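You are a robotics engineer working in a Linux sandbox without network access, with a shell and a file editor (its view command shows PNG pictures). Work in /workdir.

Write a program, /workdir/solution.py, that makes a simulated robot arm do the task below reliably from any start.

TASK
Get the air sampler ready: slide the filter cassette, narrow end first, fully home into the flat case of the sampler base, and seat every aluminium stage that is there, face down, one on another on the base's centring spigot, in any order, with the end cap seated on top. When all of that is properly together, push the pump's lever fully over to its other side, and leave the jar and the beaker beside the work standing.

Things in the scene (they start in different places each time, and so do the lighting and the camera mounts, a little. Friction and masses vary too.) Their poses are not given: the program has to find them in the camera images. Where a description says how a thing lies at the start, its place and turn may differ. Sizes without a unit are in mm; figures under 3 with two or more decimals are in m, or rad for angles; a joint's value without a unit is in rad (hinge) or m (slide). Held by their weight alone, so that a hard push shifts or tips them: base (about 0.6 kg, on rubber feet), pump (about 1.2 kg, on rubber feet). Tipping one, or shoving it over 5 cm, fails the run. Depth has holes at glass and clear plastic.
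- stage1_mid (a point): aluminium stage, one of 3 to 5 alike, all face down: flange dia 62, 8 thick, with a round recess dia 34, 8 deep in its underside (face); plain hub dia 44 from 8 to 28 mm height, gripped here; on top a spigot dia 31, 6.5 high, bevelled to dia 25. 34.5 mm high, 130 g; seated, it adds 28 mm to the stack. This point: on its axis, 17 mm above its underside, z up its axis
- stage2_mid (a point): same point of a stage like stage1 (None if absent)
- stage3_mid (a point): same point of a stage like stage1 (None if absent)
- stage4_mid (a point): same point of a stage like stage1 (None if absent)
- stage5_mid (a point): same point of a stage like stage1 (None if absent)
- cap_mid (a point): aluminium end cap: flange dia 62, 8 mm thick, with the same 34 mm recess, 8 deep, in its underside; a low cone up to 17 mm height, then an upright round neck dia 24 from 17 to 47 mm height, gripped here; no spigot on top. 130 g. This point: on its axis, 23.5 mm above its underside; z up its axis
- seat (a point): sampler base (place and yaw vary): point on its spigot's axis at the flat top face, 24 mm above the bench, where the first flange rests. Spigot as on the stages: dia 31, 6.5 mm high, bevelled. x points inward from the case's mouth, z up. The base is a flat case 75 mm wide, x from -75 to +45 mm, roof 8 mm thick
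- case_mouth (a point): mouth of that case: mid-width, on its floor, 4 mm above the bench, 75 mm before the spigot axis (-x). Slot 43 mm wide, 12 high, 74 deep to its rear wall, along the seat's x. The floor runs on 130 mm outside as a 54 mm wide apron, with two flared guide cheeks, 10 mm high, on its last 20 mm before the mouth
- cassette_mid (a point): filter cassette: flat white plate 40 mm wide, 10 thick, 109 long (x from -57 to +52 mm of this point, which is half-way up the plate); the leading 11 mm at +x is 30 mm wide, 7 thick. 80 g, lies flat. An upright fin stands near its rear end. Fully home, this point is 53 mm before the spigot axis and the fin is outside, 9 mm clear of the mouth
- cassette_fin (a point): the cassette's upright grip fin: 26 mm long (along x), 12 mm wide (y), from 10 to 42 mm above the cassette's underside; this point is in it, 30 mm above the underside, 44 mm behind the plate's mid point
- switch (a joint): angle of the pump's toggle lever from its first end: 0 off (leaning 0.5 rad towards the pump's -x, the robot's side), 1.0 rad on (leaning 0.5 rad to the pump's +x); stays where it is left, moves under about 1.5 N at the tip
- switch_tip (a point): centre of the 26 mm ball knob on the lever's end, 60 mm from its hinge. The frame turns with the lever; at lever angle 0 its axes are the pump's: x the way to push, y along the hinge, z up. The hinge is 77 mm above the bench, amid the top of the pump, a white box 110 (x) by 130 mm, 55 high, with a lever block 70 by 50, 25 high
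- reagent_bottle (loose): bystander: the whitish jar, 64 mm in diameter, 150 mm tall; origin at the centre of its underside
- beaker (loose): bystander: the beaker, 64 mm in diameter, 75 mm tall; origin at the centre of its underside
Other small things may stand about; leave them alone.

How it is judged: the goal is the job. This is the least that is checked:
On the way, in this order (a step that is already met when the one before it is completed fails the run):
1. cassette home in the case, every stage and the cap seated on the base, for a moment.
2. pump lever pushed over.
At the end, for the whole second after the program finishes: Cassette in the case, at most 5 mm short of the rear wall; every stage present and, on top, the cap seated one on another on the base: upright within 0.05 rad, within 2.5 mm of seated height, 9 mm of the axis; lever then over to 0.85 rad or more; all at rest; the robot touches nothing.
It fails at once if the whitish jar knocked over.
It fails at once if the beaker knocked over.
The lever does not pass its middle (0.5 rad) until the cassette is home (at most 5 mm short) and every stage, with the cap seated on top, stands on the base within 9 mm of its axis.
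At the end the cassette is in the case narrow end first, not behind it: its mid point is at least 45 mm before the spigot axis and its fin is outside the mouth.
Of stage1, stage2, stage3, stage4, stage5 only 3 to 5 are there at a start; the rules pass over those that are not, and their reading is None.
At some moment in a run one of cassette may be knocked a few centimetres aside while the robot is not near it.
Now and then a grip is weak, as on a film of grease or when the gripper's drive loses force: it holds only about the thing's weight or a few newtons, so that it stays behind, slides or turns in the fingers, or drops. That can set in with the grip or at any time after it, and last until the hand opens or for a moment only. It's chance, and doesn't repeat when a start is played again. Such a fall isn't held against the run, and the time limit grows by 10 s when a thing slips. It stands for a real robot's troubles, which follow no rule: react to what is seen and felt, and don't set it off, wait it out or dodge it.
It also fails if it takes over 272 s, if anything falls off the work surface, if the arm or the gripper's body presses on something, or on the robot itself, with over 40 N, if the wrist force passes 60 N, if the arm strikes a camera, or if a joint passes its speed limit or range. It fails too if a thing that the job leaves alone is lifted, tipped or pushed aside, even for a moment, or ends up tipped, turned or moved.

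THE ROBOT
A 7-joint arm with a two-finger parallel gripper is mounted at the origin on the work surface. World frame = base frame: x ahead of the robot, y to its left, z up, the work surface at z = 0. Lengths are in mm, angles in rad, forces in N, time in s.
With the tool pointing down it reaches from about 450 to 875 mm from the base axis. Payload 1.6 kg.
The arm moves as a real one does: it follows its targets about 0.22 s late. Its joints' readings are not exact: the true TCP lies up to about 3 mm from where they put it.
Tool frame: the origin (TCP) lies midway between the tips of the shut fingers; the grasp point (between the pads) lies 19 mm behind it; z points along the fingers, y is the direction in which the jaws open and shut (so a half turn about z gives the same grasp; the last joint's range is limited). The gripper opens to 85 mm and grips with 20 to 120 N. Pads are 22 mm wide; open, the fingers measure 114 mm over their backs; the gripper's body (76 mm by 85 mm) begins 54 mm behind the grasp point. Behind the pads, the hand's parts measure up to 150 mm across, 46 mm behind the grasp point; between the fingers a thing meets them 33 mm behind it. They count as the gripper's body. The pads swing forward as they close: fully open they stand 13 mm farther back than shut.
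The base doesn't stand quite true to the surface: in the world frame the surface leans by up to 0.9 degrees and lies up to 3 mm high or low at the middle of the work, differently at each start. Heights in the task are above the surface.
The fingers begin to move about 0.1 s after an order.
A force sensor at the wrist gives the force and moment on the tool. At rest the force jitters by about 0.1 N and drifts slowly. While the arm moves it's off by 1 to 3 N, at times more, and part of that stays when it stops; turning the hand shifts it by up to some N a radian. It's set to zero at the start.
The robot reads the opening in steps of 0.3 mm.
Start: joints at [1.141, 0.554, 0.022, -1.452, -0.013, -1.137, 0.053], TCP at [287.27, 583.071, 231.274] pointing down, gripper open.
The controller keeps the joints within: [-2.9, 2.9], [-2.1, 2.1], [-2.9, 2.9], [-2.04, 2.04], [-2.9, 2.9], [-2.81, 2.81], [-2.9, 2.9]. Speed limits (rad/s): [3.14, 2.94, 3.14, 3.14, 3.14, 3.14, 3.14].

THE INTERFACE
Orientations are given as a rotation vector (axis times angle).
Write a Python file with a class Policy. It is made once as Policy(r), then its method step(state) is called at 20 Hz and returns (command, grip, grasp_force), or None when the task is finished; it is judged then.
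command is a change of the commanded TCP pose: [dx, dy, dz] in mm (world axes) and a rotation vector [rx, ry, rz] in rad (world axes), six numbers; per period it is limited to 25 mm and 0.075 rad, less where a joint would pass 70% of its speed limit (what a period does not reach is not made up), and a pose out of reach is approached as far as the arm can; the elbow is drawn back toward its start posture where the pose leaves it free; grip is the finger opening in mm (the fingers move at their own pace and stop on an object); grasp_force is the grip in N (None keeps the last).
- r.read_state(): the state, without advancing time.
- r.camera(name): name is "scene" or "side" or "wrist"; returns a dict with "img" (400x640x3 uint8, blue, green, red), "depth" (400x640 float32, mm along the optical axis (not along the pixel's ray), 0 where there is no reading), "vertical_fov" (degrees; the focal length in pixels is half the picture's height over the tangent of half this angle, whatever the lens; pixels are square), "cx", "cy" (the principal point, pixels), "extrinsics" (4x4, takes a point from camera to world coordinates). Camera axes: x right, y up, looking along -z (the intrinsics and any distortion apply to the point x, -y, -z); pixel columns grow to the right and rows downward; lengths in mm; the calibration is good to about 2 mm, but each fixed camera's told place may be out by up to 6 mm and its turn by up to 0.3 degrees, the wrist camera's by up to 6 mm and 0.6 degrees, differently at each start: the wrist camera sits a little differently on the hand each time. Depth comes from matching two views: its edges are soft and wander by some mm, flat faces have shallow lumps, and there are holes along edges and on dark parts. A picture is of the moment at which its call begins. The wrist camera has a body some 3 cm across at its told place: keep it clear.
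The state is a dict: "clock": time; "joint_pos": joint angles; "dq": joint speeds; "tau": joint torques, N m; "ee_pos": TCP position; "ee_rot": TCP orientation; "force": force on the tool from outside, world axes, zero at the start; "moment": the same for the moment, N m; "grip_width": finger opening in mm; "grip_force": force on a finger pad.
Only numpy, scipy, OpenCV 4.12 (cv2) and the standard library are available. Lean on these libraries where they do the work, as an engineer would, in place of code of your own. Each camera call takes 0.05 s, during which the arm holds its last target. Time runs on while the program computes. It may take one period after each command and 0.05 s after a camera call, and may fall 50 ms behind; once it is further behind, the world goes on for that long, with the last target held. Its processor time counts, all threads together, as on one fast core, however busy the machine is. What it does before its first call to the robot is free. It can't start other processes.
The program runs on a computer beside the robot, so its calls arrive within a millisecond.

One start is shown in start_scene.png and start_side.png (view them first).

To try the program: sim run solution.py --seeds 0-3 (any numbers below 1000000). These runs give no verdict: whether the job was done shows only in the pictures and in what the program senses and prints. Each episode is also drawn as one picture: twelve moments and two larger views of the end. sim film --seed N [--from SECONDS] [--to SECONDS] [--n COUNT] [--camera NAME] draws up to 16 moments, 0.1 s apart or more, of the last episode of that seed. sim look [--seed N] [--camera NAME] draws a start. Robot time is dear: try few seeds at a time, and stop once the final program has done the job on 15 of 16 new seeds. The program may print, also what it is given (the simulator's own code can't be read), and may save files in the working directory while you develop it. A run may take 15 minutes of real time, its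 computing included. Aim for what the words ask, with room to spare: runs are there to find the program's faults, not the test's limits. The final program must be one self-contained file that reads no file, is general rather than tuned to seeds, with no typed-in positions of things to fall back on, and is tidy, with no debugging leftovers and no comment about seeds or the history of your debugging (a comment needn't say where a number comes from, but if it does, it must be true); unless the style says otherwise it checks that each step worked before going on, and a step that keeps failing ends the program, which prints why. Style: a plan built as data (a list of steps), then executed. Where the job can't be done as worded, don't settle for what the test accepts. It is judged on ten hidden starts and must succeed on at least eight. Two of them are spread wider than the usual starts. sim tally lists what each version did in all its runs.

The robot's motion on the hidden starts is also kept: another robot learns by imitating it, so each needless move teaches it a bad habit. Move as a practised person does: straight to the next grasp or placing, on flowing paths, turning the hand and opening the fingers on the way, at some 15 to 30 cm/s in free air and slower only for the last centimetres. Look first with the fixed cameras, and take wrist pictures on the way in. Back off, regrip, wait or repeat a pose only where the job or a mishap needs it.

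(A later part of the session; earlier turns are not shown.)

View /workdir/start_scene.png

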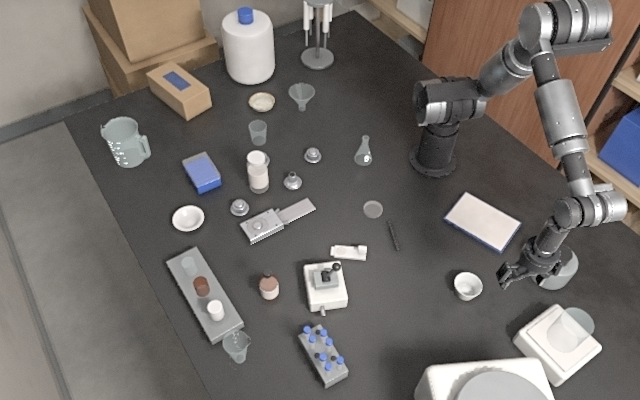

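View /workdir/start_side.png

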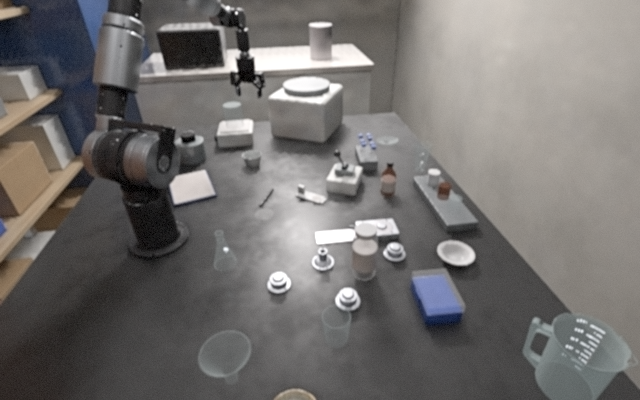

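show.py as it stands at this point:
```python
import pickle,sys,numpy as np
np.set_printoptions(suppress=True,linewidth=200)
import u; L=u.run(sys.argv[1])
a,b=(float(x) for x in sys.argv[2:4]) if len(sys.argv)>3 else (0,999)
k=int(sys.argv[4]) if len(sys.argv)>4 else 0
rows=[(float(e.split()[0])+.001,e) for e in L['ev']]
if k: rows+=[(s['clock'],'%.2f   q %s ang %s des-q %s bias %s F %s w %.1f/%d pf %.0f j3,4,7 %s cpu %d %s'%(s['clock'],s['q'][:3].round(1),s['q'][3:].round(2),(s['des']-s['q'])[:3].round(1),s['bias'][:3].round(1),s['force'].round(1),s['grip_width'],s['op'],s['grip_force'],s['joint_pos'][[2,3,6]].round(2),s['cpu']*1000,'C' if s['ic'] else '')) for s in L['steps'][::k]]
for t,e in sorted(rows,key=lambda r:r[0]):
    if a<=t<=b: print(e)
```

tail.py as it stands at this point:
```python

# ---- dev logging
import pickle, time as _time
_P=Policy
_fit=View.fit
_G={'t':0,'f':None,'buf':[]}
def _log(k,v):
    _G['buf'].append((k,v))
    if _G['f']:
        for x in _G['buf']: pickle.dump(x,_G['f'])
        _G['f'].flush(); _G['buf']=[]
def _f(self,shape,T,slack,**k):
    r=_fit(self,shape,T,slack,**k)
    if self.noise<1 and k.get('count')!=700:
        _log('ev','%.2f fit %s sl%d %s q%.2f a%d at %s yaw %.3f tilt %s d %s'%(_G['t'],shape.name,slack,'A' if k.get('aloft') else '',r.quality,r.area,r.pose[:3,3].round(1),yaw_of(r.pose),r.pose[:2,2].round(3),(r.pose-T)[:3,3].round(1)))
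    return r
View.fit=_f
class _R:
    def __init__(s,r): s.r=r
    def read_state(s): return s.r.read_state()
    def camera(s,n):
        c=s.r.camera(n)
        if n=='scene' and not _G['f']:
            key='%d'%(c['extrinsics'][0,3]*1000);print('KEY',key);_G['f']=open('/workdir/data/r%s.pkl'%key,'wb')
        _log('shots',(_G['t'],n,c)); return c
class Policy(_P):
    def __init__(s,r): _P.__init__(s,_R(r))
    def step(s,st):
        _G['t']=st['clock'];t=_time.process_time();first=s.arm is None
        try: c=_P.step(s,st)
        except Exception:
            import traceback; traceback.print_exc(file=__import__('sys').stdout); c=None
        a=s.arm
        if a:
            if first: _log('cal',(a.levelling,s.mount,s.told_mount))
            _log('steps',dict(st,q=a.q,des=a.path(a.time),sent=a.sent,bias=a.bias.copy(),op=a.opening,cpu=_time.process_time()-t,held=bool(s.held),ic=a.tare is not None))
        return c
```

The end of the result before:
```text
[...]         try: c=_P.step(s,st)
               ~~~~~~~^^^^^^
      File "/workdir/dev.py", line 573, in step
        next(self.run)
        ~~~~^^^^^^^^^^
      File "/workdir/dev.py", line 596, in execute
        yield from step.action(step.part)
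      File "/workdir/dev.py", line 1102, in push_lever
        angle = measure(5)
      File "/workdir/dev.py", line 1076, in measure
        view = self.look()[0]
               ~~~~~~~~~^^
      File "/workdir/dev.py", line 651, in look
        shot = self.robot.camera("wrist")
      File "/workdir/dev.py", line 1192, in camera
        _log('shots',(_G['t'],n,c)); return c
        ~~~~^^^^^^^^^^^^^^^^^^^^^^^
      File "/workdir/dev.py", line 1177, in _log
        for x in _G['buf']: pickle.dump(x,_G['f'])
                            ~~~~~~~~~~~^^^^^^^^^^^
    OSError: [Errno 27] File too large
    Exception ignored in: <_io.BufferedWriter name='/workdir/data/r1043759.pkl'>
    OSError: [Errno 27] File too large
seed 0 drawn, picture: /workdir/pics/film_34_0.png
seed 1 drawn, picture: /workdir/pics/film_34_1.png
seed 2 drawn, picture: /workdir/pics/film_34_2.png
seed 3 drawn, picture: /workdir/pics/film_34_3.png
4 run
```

```bash
cd /workdir; python3 - <<'E'
t=open('tail.py').read()
t=t.replace("_log('shots',(_G['t'],n,c)); return c","_G['n']=_G.get('n',0)+1\n        if _G['n']<90: _log('shots',(_G['t'],n,dict(c,img=cv2.imencode('.jpg',c['img'])[1],depth=(np.clip(c['depth'],0,3000)*20).astype('u2'))))\n        return c")
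open('tail.py','w').write(t)
E
python3 show.py 0 16.6 21 2 | cut -c1-170; python3 show.py 0 32.6 36 | cut -c1-170; python3 show.py 1 26 30| cut -c1-170; python3 show.py 3 45 50 2 | cut -c1-170
```

```text
16.64   q [ 622.1 -165.7   57.2] ang [-0.06  0.   -0.  ] des-q [  4.6  -6.2 -20.5] bias [-4.2 15.4 12.2] F [ 6.6 -6.5  0.3] w 58.9/59 pf 0 j3,4,7 [-0.06 -1.58 -0.21] cpu 
16.74   q [ 625.2 -169.9   49.7] ang [-0.06  0.    0.  ] des-q [  1.5  -1.9 -22.9] bias [-4.2 15.1 11.9] F [ 6.5 -6.   0.3] w 58.9/59 pf 0 j3,4,7 [-0.05 -1.57 -0.22] cpu 
16.84   q [ 626.9 -171.    41. ] ang [-0.06  0.    0.  ] des-q [ -0.2  -0.8 -22.3] bias [-3.9 15.1 11.7] F [ 7. -6. -0.] w 58.9/59 pf 0 j3,4,7 [-0.05 -1.57 -0.22] cpu 0 
16.94   q [ 628.5 -171.5   32.2] ang [-0.05 -0.    0.  ] des-q [ -1.8  -0.4 -17.3] bias [-3.3 15.1 11.6] F [ 6.7 -6.7 -0.2] w 58.9/59 pf 0 j3,4,7 [-0.05 -1.57 -0.22] cpu 
17.04   q [ 628.3 -171.7   23.6] ang [-0.05 -0.    0.  ] des-q [-1.5 -0.2 -9.4] bias [-2.9 15.1 11.5] F [ 6.4 -6.8  0.6] w 58.9/59 pf 0 j3,4,7 [-0.04 -1.57 -0.22] cpu 1 
17.14   q [ 627.3 -171.9   17.6] ang [-0.06  0.    0.  ] des-q [-0.6  0.1 -3.4] bias [-2.9 15.1 11.2] F [ 6.6 -5.5  0.2] w 58.9/0 pf 0 j3,4,7 [-0.04 -1.58 -0.22] cpu 0 
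17.24   q [ 626.9 -172.2   15. ] ang [-0.06  0.    0.  ] des-q [-0.2  0.3 -0.8] bias [-2.9 15.  10.9] F [ 6.4 -6.2 -0. ] w 58.9/0 pf 0 j3,4,7 [-0.04 -1.58 -0.22] cpu 0 
17.34   q [ 626.9 -172.3   14.4] ang [-0.06  0.    0.  ] des-q [-0.2  0.5 -0.2] bias [-2.9 14.8 10.9] F [ 6.5 -3.3  3.1] w 45.8/0 pf 2 j3,4,7 [-0.04 -1.58 -0.22] cpu 0 
17.44   q [ 627.2 -172.7   14.7] ang [-0.06 -0.   -0.  ] des-q [-0.5  0.8 -0.3] bias [-2.7 14.6 11. ] F [ 4.8 -5.4  9.3] w 42.3/0 pf 50 j3,4,7 [-0.04 -1.58 -0.22] cpu 26 
17.54   q [ 627.3 -172.6   14.7] ang [-0.06 -0.   -0.  ] des-q [-0.6  0.8  3.4] bias [-2.6 14.4 11.1] F [ 4.9 -5.2 12. ] w 42.3/0 pf 51 j3,4,7 [-0.04 -1.58 -0.21] cpu 1 
17.64   q [ 627.1 -172.5   14.3] ang [-0.06 -0.   -0.  ] des-q [-0.4  0.7 15.4] bias [-2.5 14.3 11. ] F [ 6.4 -5.9 -1.7] w 43.3/0 pf 19 j3,4,7 [-0.03 -1.58 -0.21] cpu 0 
17.74   q [ 626.  -171.8   15.6] ang [-0.06  0.    0.  ] des-q [-0.5  2.9 31.8] bias [-2.7 14.4 10.5] F [ 5.8 -6.3 -1.6] w 43.5/0 pf 9 j3,4,7 [-0.03 -1.58 -0.21] cpu 0 
17.84   q [ 624.8 -171.3   23.4] ang [-0.06  0.    0.  ] des-q [-4.2 14.8 42.6] bias [-3.3 14.5 10. ] F [ 6.8 -5.8 -1. ] w 43.5/0 pf 6 j3,4,7 [-0.03 -1.58 -0.21] cpu 0 
17.89 fit stage sl4 A q0.49 a892 at [ 628.2 -174.4    9.6] yaw -0.049 tilt [-0.166  0.204] d [  4.4  -4.1 -10.4]
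17.89 fit stage sl20 A q0.72 a1456 at [ 631.9 -169.6    6.8] yaw -0.059 tilt [-0.477 -0.197] d [  8.    0.7 -13.2]
17.99   q [ 624.6 -167.    47. ] ang [-0.06 -0.    0.  ] des-q [-4.  10.5 19. ] bias [-3.4 14.2  9.8] F [ 5.5 -5.5 -0.2] w 28.3/0 pf 0 j3,4,7 [-0.03 -1.59 -0.2 ] cpu 1 
18.09   q [ 624.3 -160.9   60.5] ang [-0.06 -0.01  0.  ] des-q [-3.7  4.4  5.5] bias [-2.6 14.  10.4] F [ 5.7 -5.9  1.3] w 12.4/0 pf 0 j3,4,7 [-0.03 -1.59 -0.19] cpu 0 
18.19   q [ 623.  -158.    65.4] ang [-0.06 -0.01 -0.  ] des-q [-2.4  1.5  0.6] bias [-2.1 14.1 11.2] F [ 5.9 -6.7  0.2] w 0.3/0 pf 0 j3,4,7 [-0.03 -1.59 -0.19] cpu 0 
18.29   q [ 621.1 -156.9   65.3] ang [-0.06 -0.   -0.  ] des-q [-0.6  0.4  0.6] bias [-2.2 14.2 11.2] F [ 6.5 -6.1  0. ] w 0.0/59 pf 0 j3,4,7 [-0.03 -1.6  -0.19] cpu 0 
18.39   q [ 620. -157.   65.] ang [-0.06  0.   -0.  ] des-q [0.6 0.4 1. ] bias [-2.5 14.2 10.9] F [ 6.4 -6.1  0.3] w 5.8/59 pf 0 j3,4,7 [-0.03 -1.6  -0.18] cpu 0 
18.49   q [ 619.6 -157.    64.8] ang [-0.06  0.   -0.  ] des-q [1.  0.5 1.1] bias [-2.8 14.  10.6] F [ 6.3 -6.4  0.1] w 20.7/59 pf 0 j3,4,7 [-0.03 -1.6  -0.18] cpu 0 
18.59   q [ 619.8 -156.2   64.7] ang [-0.06  0.   -0.  ] des-q [ 0.8 -0.4  1.3] bias [-3.  14.2 10.3] F [ 6.1 -6.   0.4] w 35.7/59 pf 0 j3,4,7 [-0.03 -1.6  -0.18] cpu 0 
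18.69   q [ 620.1 -155.4   64.8] ang [-0.06  0.   -0.  ] des-q [ 0.4 -1.1  1.4] bias [-3.  14.5 10.1] F [ 6.3 -6.  -0. ] w 50.6/59 pf 0 j3,4,7 [-0.03 -1.6  -0.18] cpu 1 
18.79   q [ 620.3 -155.7   65.4] ang [-0.06  0.   -0.  ] des-q [ 0.2 -0.9  5.5] bias [-3.1 14.7 10. ] F [ 6.5 -6.1  0.2] w 58.9/59 pf 0 j3,4,7 [-0.03 -1.6  -0.18] cpu 15 
18.94   q [ 620.3 -156.4   66.9] ang [-0.06  0.    0.  ] des-q [ 0.2 -0.1 19.5] bias [-3.1 14.7  9.9] F [ 6.7 -6.1 -0. ] w 58.9/59 pf 0 j3,4,7 [-0.02 -1.6  -0.18] cpu 1 
19.04   q [ 619.1 -156.4   70.1] ang [-0.06  0.    0.  ] des-q [ 1.5 -0.1 29.6] bias [-3.5 14.7  9.7] F [ 5.6 -6.3 -0.8] w 58.9/59 pf 0 j3,4,7 [-0.02 -1.6  -0.18] cpu 0 
19.14   q [ 619.2 -156.6   79.9] ang [-0.06  0.    0.  ] des-q [ 1.4  0.  22.3] bias [-3.9 14.7  9.5] F [ 5.7 -6.7 -0.1] w 58.9/59 pf 0 j3,4,7 [-0.02 -1.59 -0.18] cpu 0 
19.24   q [ 621.  -157.    92.3] ang [-0.06 -0.   -0.  ] des-q [-0.4  0.4  9.8] bias [-3.7 14.6  9.6] F [ 5.3 -6.   0.7] w 58.9/59 pf 0 j3,4,7 [-0.02 -1.59 -0.18] cpu 0 
19.34   q [ 621.9 -157.    99.8] ang [-0.06 -0.01 -0.  ] des-q [-1.3  0.5  2.4] bias [-3.2 14.4 10.3] F [ 6.3 -6.4 -0.4] w 58.9/59 pf 0 j3,4,7 [-0.02 -1.58 -0.18] cpu 0 
19.44 fit stage sl14  q0.94 a3004 at [ 625.8 -170.3    4.4] yaw -0.058 tilt [0. 0.] d [  4.3 -13.8   0.1]
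19.44 fit stage sl14  q0.96 a3001 at [ 625.7 -170.4    4.5] yaw -0.058 tilt [0. 0.] d [-0.1 -0.1  0.1]
19.44   q [ 621.4 -156.8  101.7] ang [-0.06 -0.   -0.  ] des-q [ -0.6  -0.2 -24. ] bias [-3.  14.4 10.6] F [ 6.2 -5.9  0. ] w 58.9/59 pf 0 j3,4,7 [-0.02 -1.58 -0.17] cpu 
19.64   q [ 620.9 -156.6  101.4] ang [-0.06 -0.   -0.  ] des-q [  3.5 -10.1 -41.1] bias [-3.  14.4 13.3] F [ 5.7 -5.4  1. ] w 58.9/59 pf 0 j3,4,7 [-0.02 -1.58 -0.17] cpu 
19.69 fit stage sl5  q0.95 a3007 at [ 625.7 -170.3    4.5] yaw -0.058 tilt [0. 0.] d [0.  0.1 0. ]
19.79   q [ 624.  -160.1   82.1] ang [-0.06 -0.   -0.  ] des-q [  1.8 -10.3 -28. ] bias [-2.3 14.4 15.5] F [ 6.  -5.8 -0.4] w 58.9/59 pf 0 j3,4,7 [-0.02 -1.58 -0.18] cpu 
19.89   q [ 623.  -164.4   64.3] ang [-0.06  0.    0.  ] des-q [  2.7  -5.9 -10.4] bias [-2.7 14.8 15.1] F [ 5.2 -6.9 -1. ] w 58.9/59 pf 0 j3,4,7 [-0.01 -1.59 -0.18] cpu 
19.99   q [ 622.5 -167.9   53.5] ang [-0.06  0.01  0.  ] des-q [ 3.3 -2.4 -3.3] bias [-3.5 14.9 13.3] F [ 6.7 -6.4 -0.6] w 58.9/59 pf 0 j3,4,7 [-0.01 -1.59 -0.19] cpu 0 
20.09   q [ 623.4 -169.6   50.1] ang [-0.06  0.01  0.  ] des-q [ 2.3 -0.7 -9.8] bias [-4.  14.8 11.8] F [ 6.6 -6.4 -0.4] w 58.9/59 pf 0 j3,4,7 [-0.01 -1.59 -0.19] cpu 0 
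20.19   q [ 625.6 -170.5   48.7] ang [-0.06 -0.   -0.  ] des-q [  0.1   0.2 -20.9] bias [-3.8 14.6 11.3] F [ 6.3 -6.1  0.9] w 58.9/59 pf 0 j3,4,7 [-0.01 -1.58 -0.19] cpu 
20.29   q [ 627.7 -170.8   43.7] ang [-0.06 -0.01 -0.  ] des-q [ -2.    0.5 -24.3] bias [-3.2 14.4 11.5] F [ 6.5 -6.   1. ] w 58.9/59 pf 0 j3,4,7 [-0.01 -1.58 -0.19] cpu 
20.39   q [ 627.8 -170.6   34.1] ang [-0.06 -0.   -0.  ] des-q [ -2.    0.3 -19.2] bias [-2.6 14.3 11.6] F [ 6.5 -5.7  0.5] w 58.9/59 pf 0 j3,4,7 [-0.01 -1.59 -0.19] cpu 
20.49   q [ 626.3 -170.3   24.2] ang [-0.06 -0.    0.  ] des-q [ -0.6  -0.  -10.1] bias [-2.6 14.4 11.3] F [ 5.5 -6.1 -0.4] w 58.9/59 pf 0 j3,4,7 [-0.01 -1.59 -0.19] cpu 
20.59   q [ 625.3 -170.2   17.5] ang [-0.06  0.    0.  ] des-q [ 0.4 -0.1 -3.4] bias [-2.8 14.4 10.8] F [ 7.  -6.2 -0.6] w 58.9/0 pf 0 j3,4,7 [-0.   -1.59 -0.19] cpu 2 
20.69   q [ 625.2 -170.2   14.8] ang [-0.06  0.    0.  ] des-q [ 0.5 -0.1 -0.7] bias [-3.  14.5 10.5] F [ 6.8 -6.  -0.3] w 58.9/0 pf 0 j3,4,7 [-0.   -1.59 -0.19] cpu 0 
20.79   q [ 625.6 -170.3   14.4] ang [-0.06  0.   -0.  ] des-q [ 0.2  0.1 -0.3] bias [-3.  14.4 10.5] F [ 6.4 -6.2 -0. ] w 45.8/0 pf 0 j3,4,7 [-0.   -1.59 -0.19] cpu 0 
20.89   q [ 626.  -170.5   14.7] ang [-0.06 -0.   -0.  ] des-q [-0.2  0.2 -0.5] bias [-2.9 14.3 10.7] F [ 5.3 -5.6 10. ] w 42.3/0 pf 51 j3,4,7 [-0.   -1.59 -0.18] cpu 30 
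20.99   q [ 626.  -170.5   14.7] ang [-0.06 -0.   -0.  ] des-q [-0.2  0.2  3.3] bias [-2.8 14.3 10.8] F [ 4.1 -4.6 12.2] w 42.3/0 pf 51 j3,4,7 [-0.   -1.59 -0.18] cpu 0 
33.89 fit stage sl4 A q0.24 a414 at [ 590.8 -305.8   18.8] yaw -1.410 tilt [ 0.03  -0.004] d [-0.2 -0.8 -3.5]
33.89 fit stage sl20 A q0.80 a1512 at [ 586.  -309.9    6.5] yaw -1.405 tilt [0.338 0.259] d [ -5.   -5.  -15.8]
35.39 fit stage sl14  q0.95 a3086 at [ 588.8 -306.6    4.9] yaw -1.403 tilt [0. 0.] d [  0.1 -10.3   0.5]
35.39 fit stage sl14  q0.96 a3041 at [ 588.8 -306.5    4.9] yaw -1.403 tilt [0. 0.] d [-0.  0.  0.]
35.69 fit stage sl5  q0.95 a2992 at [ 588.8 -306.6    4.9] yaw -1.403 tilt [0. 0.] d [-0.1 -0.1  0. ]
27.37 fit stage sl4 A q0.27 a486 at [ 400.2 -328.9    9. ] yaw -1.167 tilt [0.009 0.077] d [ 0.4 -2.1 -7.8]
27.37 fit stage sl20 A q0.95 a1989 at [ 400.2 -328.3    1.2] yaw -1.173 tilt [0.002 0.017] d [  0.3  -1.5 -15.5]
28.87 fit stage sl14  q0.96 a3084 at [ 400.1 -327.8    1.4] yaw -1.167 tilt [0. 0.] d [ -7.5 -12.    0.5]
29.12 fit stage sl14  q0.95 a2995 at [ 400.1 -327.9    1.4] yaw -1.167 tilt [0. 0.] d [ 0.1 -0.1 -0. ]
45.02   q [625.2  40.7 184. ] ang [ 1.38 -0.01  0.  ] des-q [-0.1 -0.5 -0.5] bias [ 0.1 -0.3  0.5] F [-0.6  0.3  0.1] w 22.5/42 pf 49 j3,4,7 [ 0.01 -1.59 -1.28] cpu 0 C
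45.12   q [625.3  40.6 183.9] ang [ 1.38 -0.01  0.  ] des-q [-0.3 -0.4 -0.4] bias [ 0.1 -0.3  0.5] F [-0.8  0.6  2. ] w 22.5/42 pf 49 j3,4,7 [ 0.01 -1.59 -1.28] cpu 0 C
45.22   q [625.3  40.5 183.5] ang [ 1.38 -0.01  0.  ] des-q [-0.2 -0.2  0.2] bias [ 0.1 -0.3  0.5] F [-0.3  0.   0.1] w 35.7/42 pf 0 j3,4,7 [ 0.01 -1.59 -1.28] cpu 1 
45.32   q [625.1  40.6 183.2] ang [ 1.38 -0.01  0.  ] des-q [-0.  -0.3  5.4] bias [ 0.1 -0.2  0.4] F [-0.1  0.1  0.1] w 42.0/42 pf 0 j3,4,7 [ 0.01 -1.59 -1.28] cpu 43 
45.32 fit cap sl5 A q0.97 a2886 at [625.6  40.8 162.6] yaw 1.379 tilt [0.001 0.004] d [ 0.1 -0.1 -0.3]
45.47   q [624.9  40.6 183.2] ang [ 1.38 -0.01  0.  ] des-q [ 0.1 -0.3 29.1] bias [ 0.1 -0.1 -0.1] F [-0.2  0.2  0.5] w 42.0/42 pf 0 j3,4,7 [ 0.01 -1.59 -1.28] cpu 0 
45.57   q [623.4  40.5 186.5] ang [ 1.38 -0.01  0.01] des-q [ 1.6  0.6 46.9] bias [-0.4 -0.1 -0.8] F [-0.6 -0.3 -0.8] w 42.0/42 pf 0 j3,4,7 [ 0.01 -1.59 -1.28] cpu 0 
45.67   q [624.   40.5 201.5] ang [ 1.38 -0.01  0.01] des-q [ 0.5  5.8 35.4] bias [-0.7 -0.  -1.4] F [-0.3 -0.9  0.9] w 42.0/42 pf 0 j3,4,7 [ 0.   -1.57 -1.28] cpu 1 
45.77   q [625.6  41.3 220.1] ang [ 1.37 -0.01  0.  ] des-q [-2.1 15.7 16.9] bias [-0.4  0.  -1.6] F [ 0.1 -1.2  1.7] w 42.0/0 pf 0 j3,4,7 [ 0.   -1.55 -1.27] cpu 0 
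45.87   q [625.9  44.7 231.5] ang [ 1.33 -0.01 -0.  ] des-q [-3.5 25.5  5.4] bias [ 0.  0. -1.] F [ 0.1 -0.6  1.2] w 42.0/0 pf 0 j3,4,7 [-0.   -1.54 -1.23] cpu 0 
45.97   q [624.8  52.2 236. ] ang [ 1.26 -0.01 -0.  ] des-q [-3.7 31.4  0.9] bias [ 0.2 -0.1 -0.5] F [-0.3  0.8  0.1] w 28.6/0 pf 0 j3,4,7 [-0.02 -1.53 -1.15] cpu 0 
46.07   q [623.4  63.  238.2] ang [ 1.16 -0.01  0.  ] des-q [-3.6 33.9 -1.3] bias [ 0.3 -0.3  0.1] F [-0.9  1.   0.9] w 13.7/0 pf 0 j3,4,7 [-0.04 -1.53 -1.04] cpu 0 
46.17   q [622.1  75.5 238.8] ang [ 1.05 -0.01  0.  ] des-q [-3.4 34.7 -1.9] bias [ 0.3 -0.5  0.6] F [ 0.6  1.2 -1.1] w 0.5/0 pf 0 j3,4,7 [-0.06 -1.52 -0.91] cpu 0 
46.27   q [620.7  88.7 238.5] ang [ 0.93 -0.01  0.  ] des-q [-3.3 34.9 -1.6] bias [ 0.3 -0.5  0.9] F [-1.2 -0.2  0.8] w 0.0/0 pf 0 j3,4,7 [-0.08 -1.52 -0.78] cpu 2 
46.37   q [619.4 102.1 238. ] ang [ 0.8  -0.01  0.  ] des-q [-3.2 34.8 -1.1] bias [ 0.3 -0.5  1.1] F [0.5 0.6 1.2] w 0.0/0 pf 0 j3,4,7 [-0.1  -1.51 -0.65] cpu 1 
46.47   q [618.2 115.5 237.7] ang [ 0.68 -0.01  0.  ] des-q [-3.1 34.8 -0.7] bias [ 0.3 -0.5  1.2] F [ 1.  -1.3  0.9] w 0.0/0 pf 0 j3,4,7 [-0.12 -1.5  -0.51] cpu 0 
46.52 fit pump sl14  q0.91 a13932 at [664.  209.2  -1.5] yaw -0.568 tilt [ 0.002 -0.001] d [ 0.6 -1.7 -1.5]
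46.62   q [616.3 135.2 237.3] ang [ 0.5  -0.01  0.  ] des-q [-2.7 30.  -0.3] bias [ 0.3 -0.5  1.3] F [-0.3 -0.6  0.3] w 0.0/0 pf 0 j3,4,7 [-0.15 -1.49 -0.31] cpu 0 
46.72   q [615.3 146.1 237. ] ang [ 0.39 -0.01  0.  ] des-q [-2.9 35.8 -2.6] bias [ 0.3 -1.   1.3] F [-0.5 -0.9 -0.1] w 0.0/0 pf 0 j3,4,7 [-0.17 -1.48 -0.19] cpu 0 
46.82   q [614.3 157.6 237.1] ang [ 0.28 -0.01  0.  ] des-q [ -3.   39.2 -14.1] bias [ 0.3 -1.1  1.3] F [ 0.3 -0.3  1. ] w 0.0/0 pf 0 j3,4,7 [-0.19 -1.47 -0.07] cpu 0 
46.92   q [613.5 171.  235.5] ang [ 0.15 -0.    0.  ] des-q [ -3.1  39.  -30. ] bias [ 0.4 -1.   1.4] F [ 1.1 -0.9  0.3] w 0.0/0 pf 0 j3,4,7 [-0.21 -1.46  0.07] cpu 1 
47.02   q [612.2 185.5 229. ] ang [ 0.01 -0.    0.  ] des-q [ -2.7  37.8 -42.7] bias [ 0.3 -0.9  1.5] F [-0.1 -1.8 -0.6] w 0.0/0 pf 0 j3,4,7 [-0.23 -1.46  0.22] cpu 0 
47.12   q [611.2 200.3 215.9] ang [-0.13 -0.    0.  ] des-q [ -2.6  35.  -47.2] bias [ 0.4 -0.7  1.8] F [-0.1 -2.9 -0.2] w 0.0/0 pf 0 j3,4,7 [-0.25 -1.46  0.37] cpu 0 
47.22   q [610.5 215.1 198.5] ang [-0.27  0.    0.  ] des-q [ -2.3  27.7 -40.7] bias [ 0.5 -0.5  2.1] F [ 0.8 -1.   1.4] w 0.0/0 pf 0 j3,4,7 [-0.26 -1.46  0.52] cpu 35 
47.22 fit pump sl10  q0.92 a16971 at [662.6 208.6  -1.4] yaw -0.542 tilt [ 0.006 -0.   ] d [-1.4 -0.5  0.1]
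47.37   q [609.  232.6 174. ] ang [-0.43  0.   -0.  ] des-q [ -0.8  11.8 -24.1] bias [ 0.5 -0.3  2.4] F [-0.5 -0.5 -0.2] w 0.0/0 pf 0 j3,4,7 [-0.28 -1.46  0.69] cpu 1 
47.47   q [608.5 239.4 163.5] ang [-0.5  0.  -0. ] des-q [  0.3   3.6 -26.2] bias [ 0.5 -0.2  2.5] F [-0.2 -1.8 -0.1] w 0.0/0 pf 0 j3,4,7 [-0.28 -1.46  0.76] cpu 1 
47.57   q [608.9 242.  154.7] ang [-0.54  0.   -0.  ] des-q [  0.4  -0.2 -28. ] bias [ 0.6 -0.2  2.4] F [-0.1 -3.7 -1.1] w 0.0/0 pf 0 j3,4,7 [-0.28 -1.46  0.8 ] cpu 0 
47.67   q [608.6 243.9 144. ] ang [-0.55  0.   -0.  ] des-q [  2.1  -3.6 -23.1] bias [0.7 0.1 2.4] F [-0.5 -2.8  0.2] w 0.0/0 pf 0 j3,4,7 [-0.27 -1.47  0.82] cpu 0 
47.77   q [608.3 243.8 132.6] ang [-0.56  0.01 -0.  ] des-q [  6.2  -5.8 -12.7] bias [0.4 0.6 2.2] F [ 0.4 -2.3 -0.8] w 0.0/0 pf 0 j3,4,7 [-0.26 -1.48  0.82] cpu 0 
47.87   q [609.5 241.7 124.5] ang [-0.55  0.01 -0.  ] des-q [10.8 -7.1 -4.6] bias [0.2 0.7 1.7] F [ 0.3 -2.2 -0.6] w 0.0/0 pf 0 j3,4,7 [-0.25 -1.48  0.82] cpu 2 
47.97   q [612.1 238.5 120.3] ang [-0.55  0.01 -0.01] des-q [14.4 -7.7 -0.5] bias [-0.   0.5  1.2] F [ 0.  -2.7 -0.6] w 0.0/0 pf 0 j3,4,7 [-0.24 -1.49  0.82] cpu 0 
48.07   q [616.9 235.2 119.1] ang [-0.55  0.01 -0.  ] des-q [15.7 -8.1  0.7] bias [-0.3  0.2  0.8] F [-0.6 -2.6 -0.5] w 0.0/0 pf 0 j3,4,7 [-0.22 -1.48  0.82] cpu 0 
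48.17   q [622.2 233.2 119.4] ang [-0.55  0.01 -0.  ] des-q [16.5 -9.8  0.4] bias [-0.4  0.3  0.7] F [-5.3  0.4  5.6] w -0.0/0 pf 3 j3,4,7 [-0.21 -1.47  0.82] cpu 1 
48.27   q [629.1 229.9 119.6] ang [-0.54  0.   -0.  ] des-q [ 15.8 -10.2   0.1] bias [-0.4  0.5  0.7] F [-2.5 -0.7  3.2] w 0.0/0 pf 1 j3,4,7 [-0.2  -1.46  0.81] cpu 0 C
48.37   q [635.6 225.6 119.4] ang [-0.54  0.   -0.  ] des-q [15.4 -9.5  0.3] bias [-0.4  0.5  0.7] F [-1.5 -0.7  1.8] w 0.0/0 pf 1 j3,4,7 [-0.19 -1.45  0.81] cpu 0 C
48.47   q [641.8 221.4 119.1] ang [-0.54  0.   -0.  ] des-q [15.3 -9.   0.5] bias [-0.4  0.5  0.7] F [-1.2 -0.6  1.4] w 0.0/0 pf 1 j3,4,7 [-0.18 -1.43  0.81] cpu 0 C
48.57   q [647.9 217.6 119. ] ang [-0.54  0.   -0.  ] des-q [15.  -8.7  0.7] bias [-0.4  0.5  0.7] F [-1.6 -1.5  1.2] w 0.0/0 pf 1 j3,4,7 [-0.17 -1.42  0.81] cpu 0 C
48.67   q [654.  213.9 118.9] ang [-0.54  0.   -0.  ] des-q [12.6 -7.2  0.7] bias [-0.4  0.5  0.7] F [-1.4 -2.2  1.1] w 0.0/0 pf 1 j3,4,7 [-0.16 -1.41  0.81] cpu 0 C
48.77   q [659.5 210.4 118.8] ang [-0.54  0.   -0.  ] des-q [ 8.3 -4.5  0.8] bias [-0.4  0.5  0.7] F [-1.3 -1.9 -0.7] w 0.0/0 pf 1 j3,4,7 [-0.15 -1.4   0.8 ] cpu 0 C
48.87   q [663.5 207.9 118.3] ang [-0.54  0.   -0.  ] des-q [ 4.3 -2.   1.3] bias [-0.4  0.5  0.7] F [-0.8 -1.8 -1.6] w 0.0/0 pf 1 j3,4,7 [-0.14 -1.39  0.8 ] cpu 0 C
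48.97   q [666.  206.4 118.2] ang [-0.54  0.   -0.  ] des-q [ 1.9 -0.5  1.4] bias [-0.4  0.5  0.7] F [-1.4 -1.8 -1.7] w 0.0/0 pf 1 j3,4,7 [-0.14 -1.38  0.8 ] cpu 1 C
49.07   q [667.1 205.7 118.1] ang [-0.54  0.   -0.  ] des-q [0.8 0.2 1.5] bias [-0.4  0.5  0.7] F [-1.3 -2.1 -1.1] w 0.0/0 pf 1 j3,4,7 [-0.13 -1.38  0.81] cpu 0 C
49.17   q [667.7 205.4 117.9] ang [-0.54  0.   -0.  ] des-q [-0.8  1.1  1.7] bias [-0.4  0.2  0.1] F [-1.  -2.4 -0.5] w 0.0/0 pf 1 j3,4,7 [-0.12 -1.38  0.81] cpu 0 
49.27   q [668.2 205.7 118.4] ang [-0.54  0.   -0.  ] des-q [-5.7  3.5  2.5] bias [-0.3  0.1 -0.2] F [-1.  -2.1 -0.6] w 0.0/0 pf 1 j3,4,7 [-0.12 -1.38  0.81] cpu 1 
49.37   q [667.9 206.3 119.5] ang [-0.54  0.   -0.  ] des-q [-9.8  5.4  8.7] bias [-0.   0.2 -0.1] F [ 0.  -2.1  0.2] w 0.0/0 pf 0 j3,4,7 [-0.11 -1.39  0.82] cpu 1 
49.47   q [665.  207.  121.1] ang [-0.54  0.   -0.  ] des-q [-7.8  5.3 19.2] bias [ 0.2 -0.1 -0. ] F [ 0.  -2.   0.1] w 0.0/0 pf 0 j3,4,7 [-0.11 -1.39  0.82] cpu 0 
49.57   q [661.8 208.6 126.2] ang [-0.54  0.   -0.  ] des-q [-4.6  3.8 24.4] bias [ 0.5 -0.6  0.1] F [ 0.  -2.4  0.1] w 0.0/0 pf 0 j3,4,7 [-0.1  -1.4   0.83] cpu 1 
49.67   q [659.1 210.4 135.3] ang [-0.54  0.   -0.  ] des-q [-2.   1.9 19.2] bias [ 0.6 -0.8  0.2] F [-0.6 -2.3 -0. ] w 0.0/0 pf 0 j3,4,7 [-0.1  -1.4   0.84] cpu 0
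```

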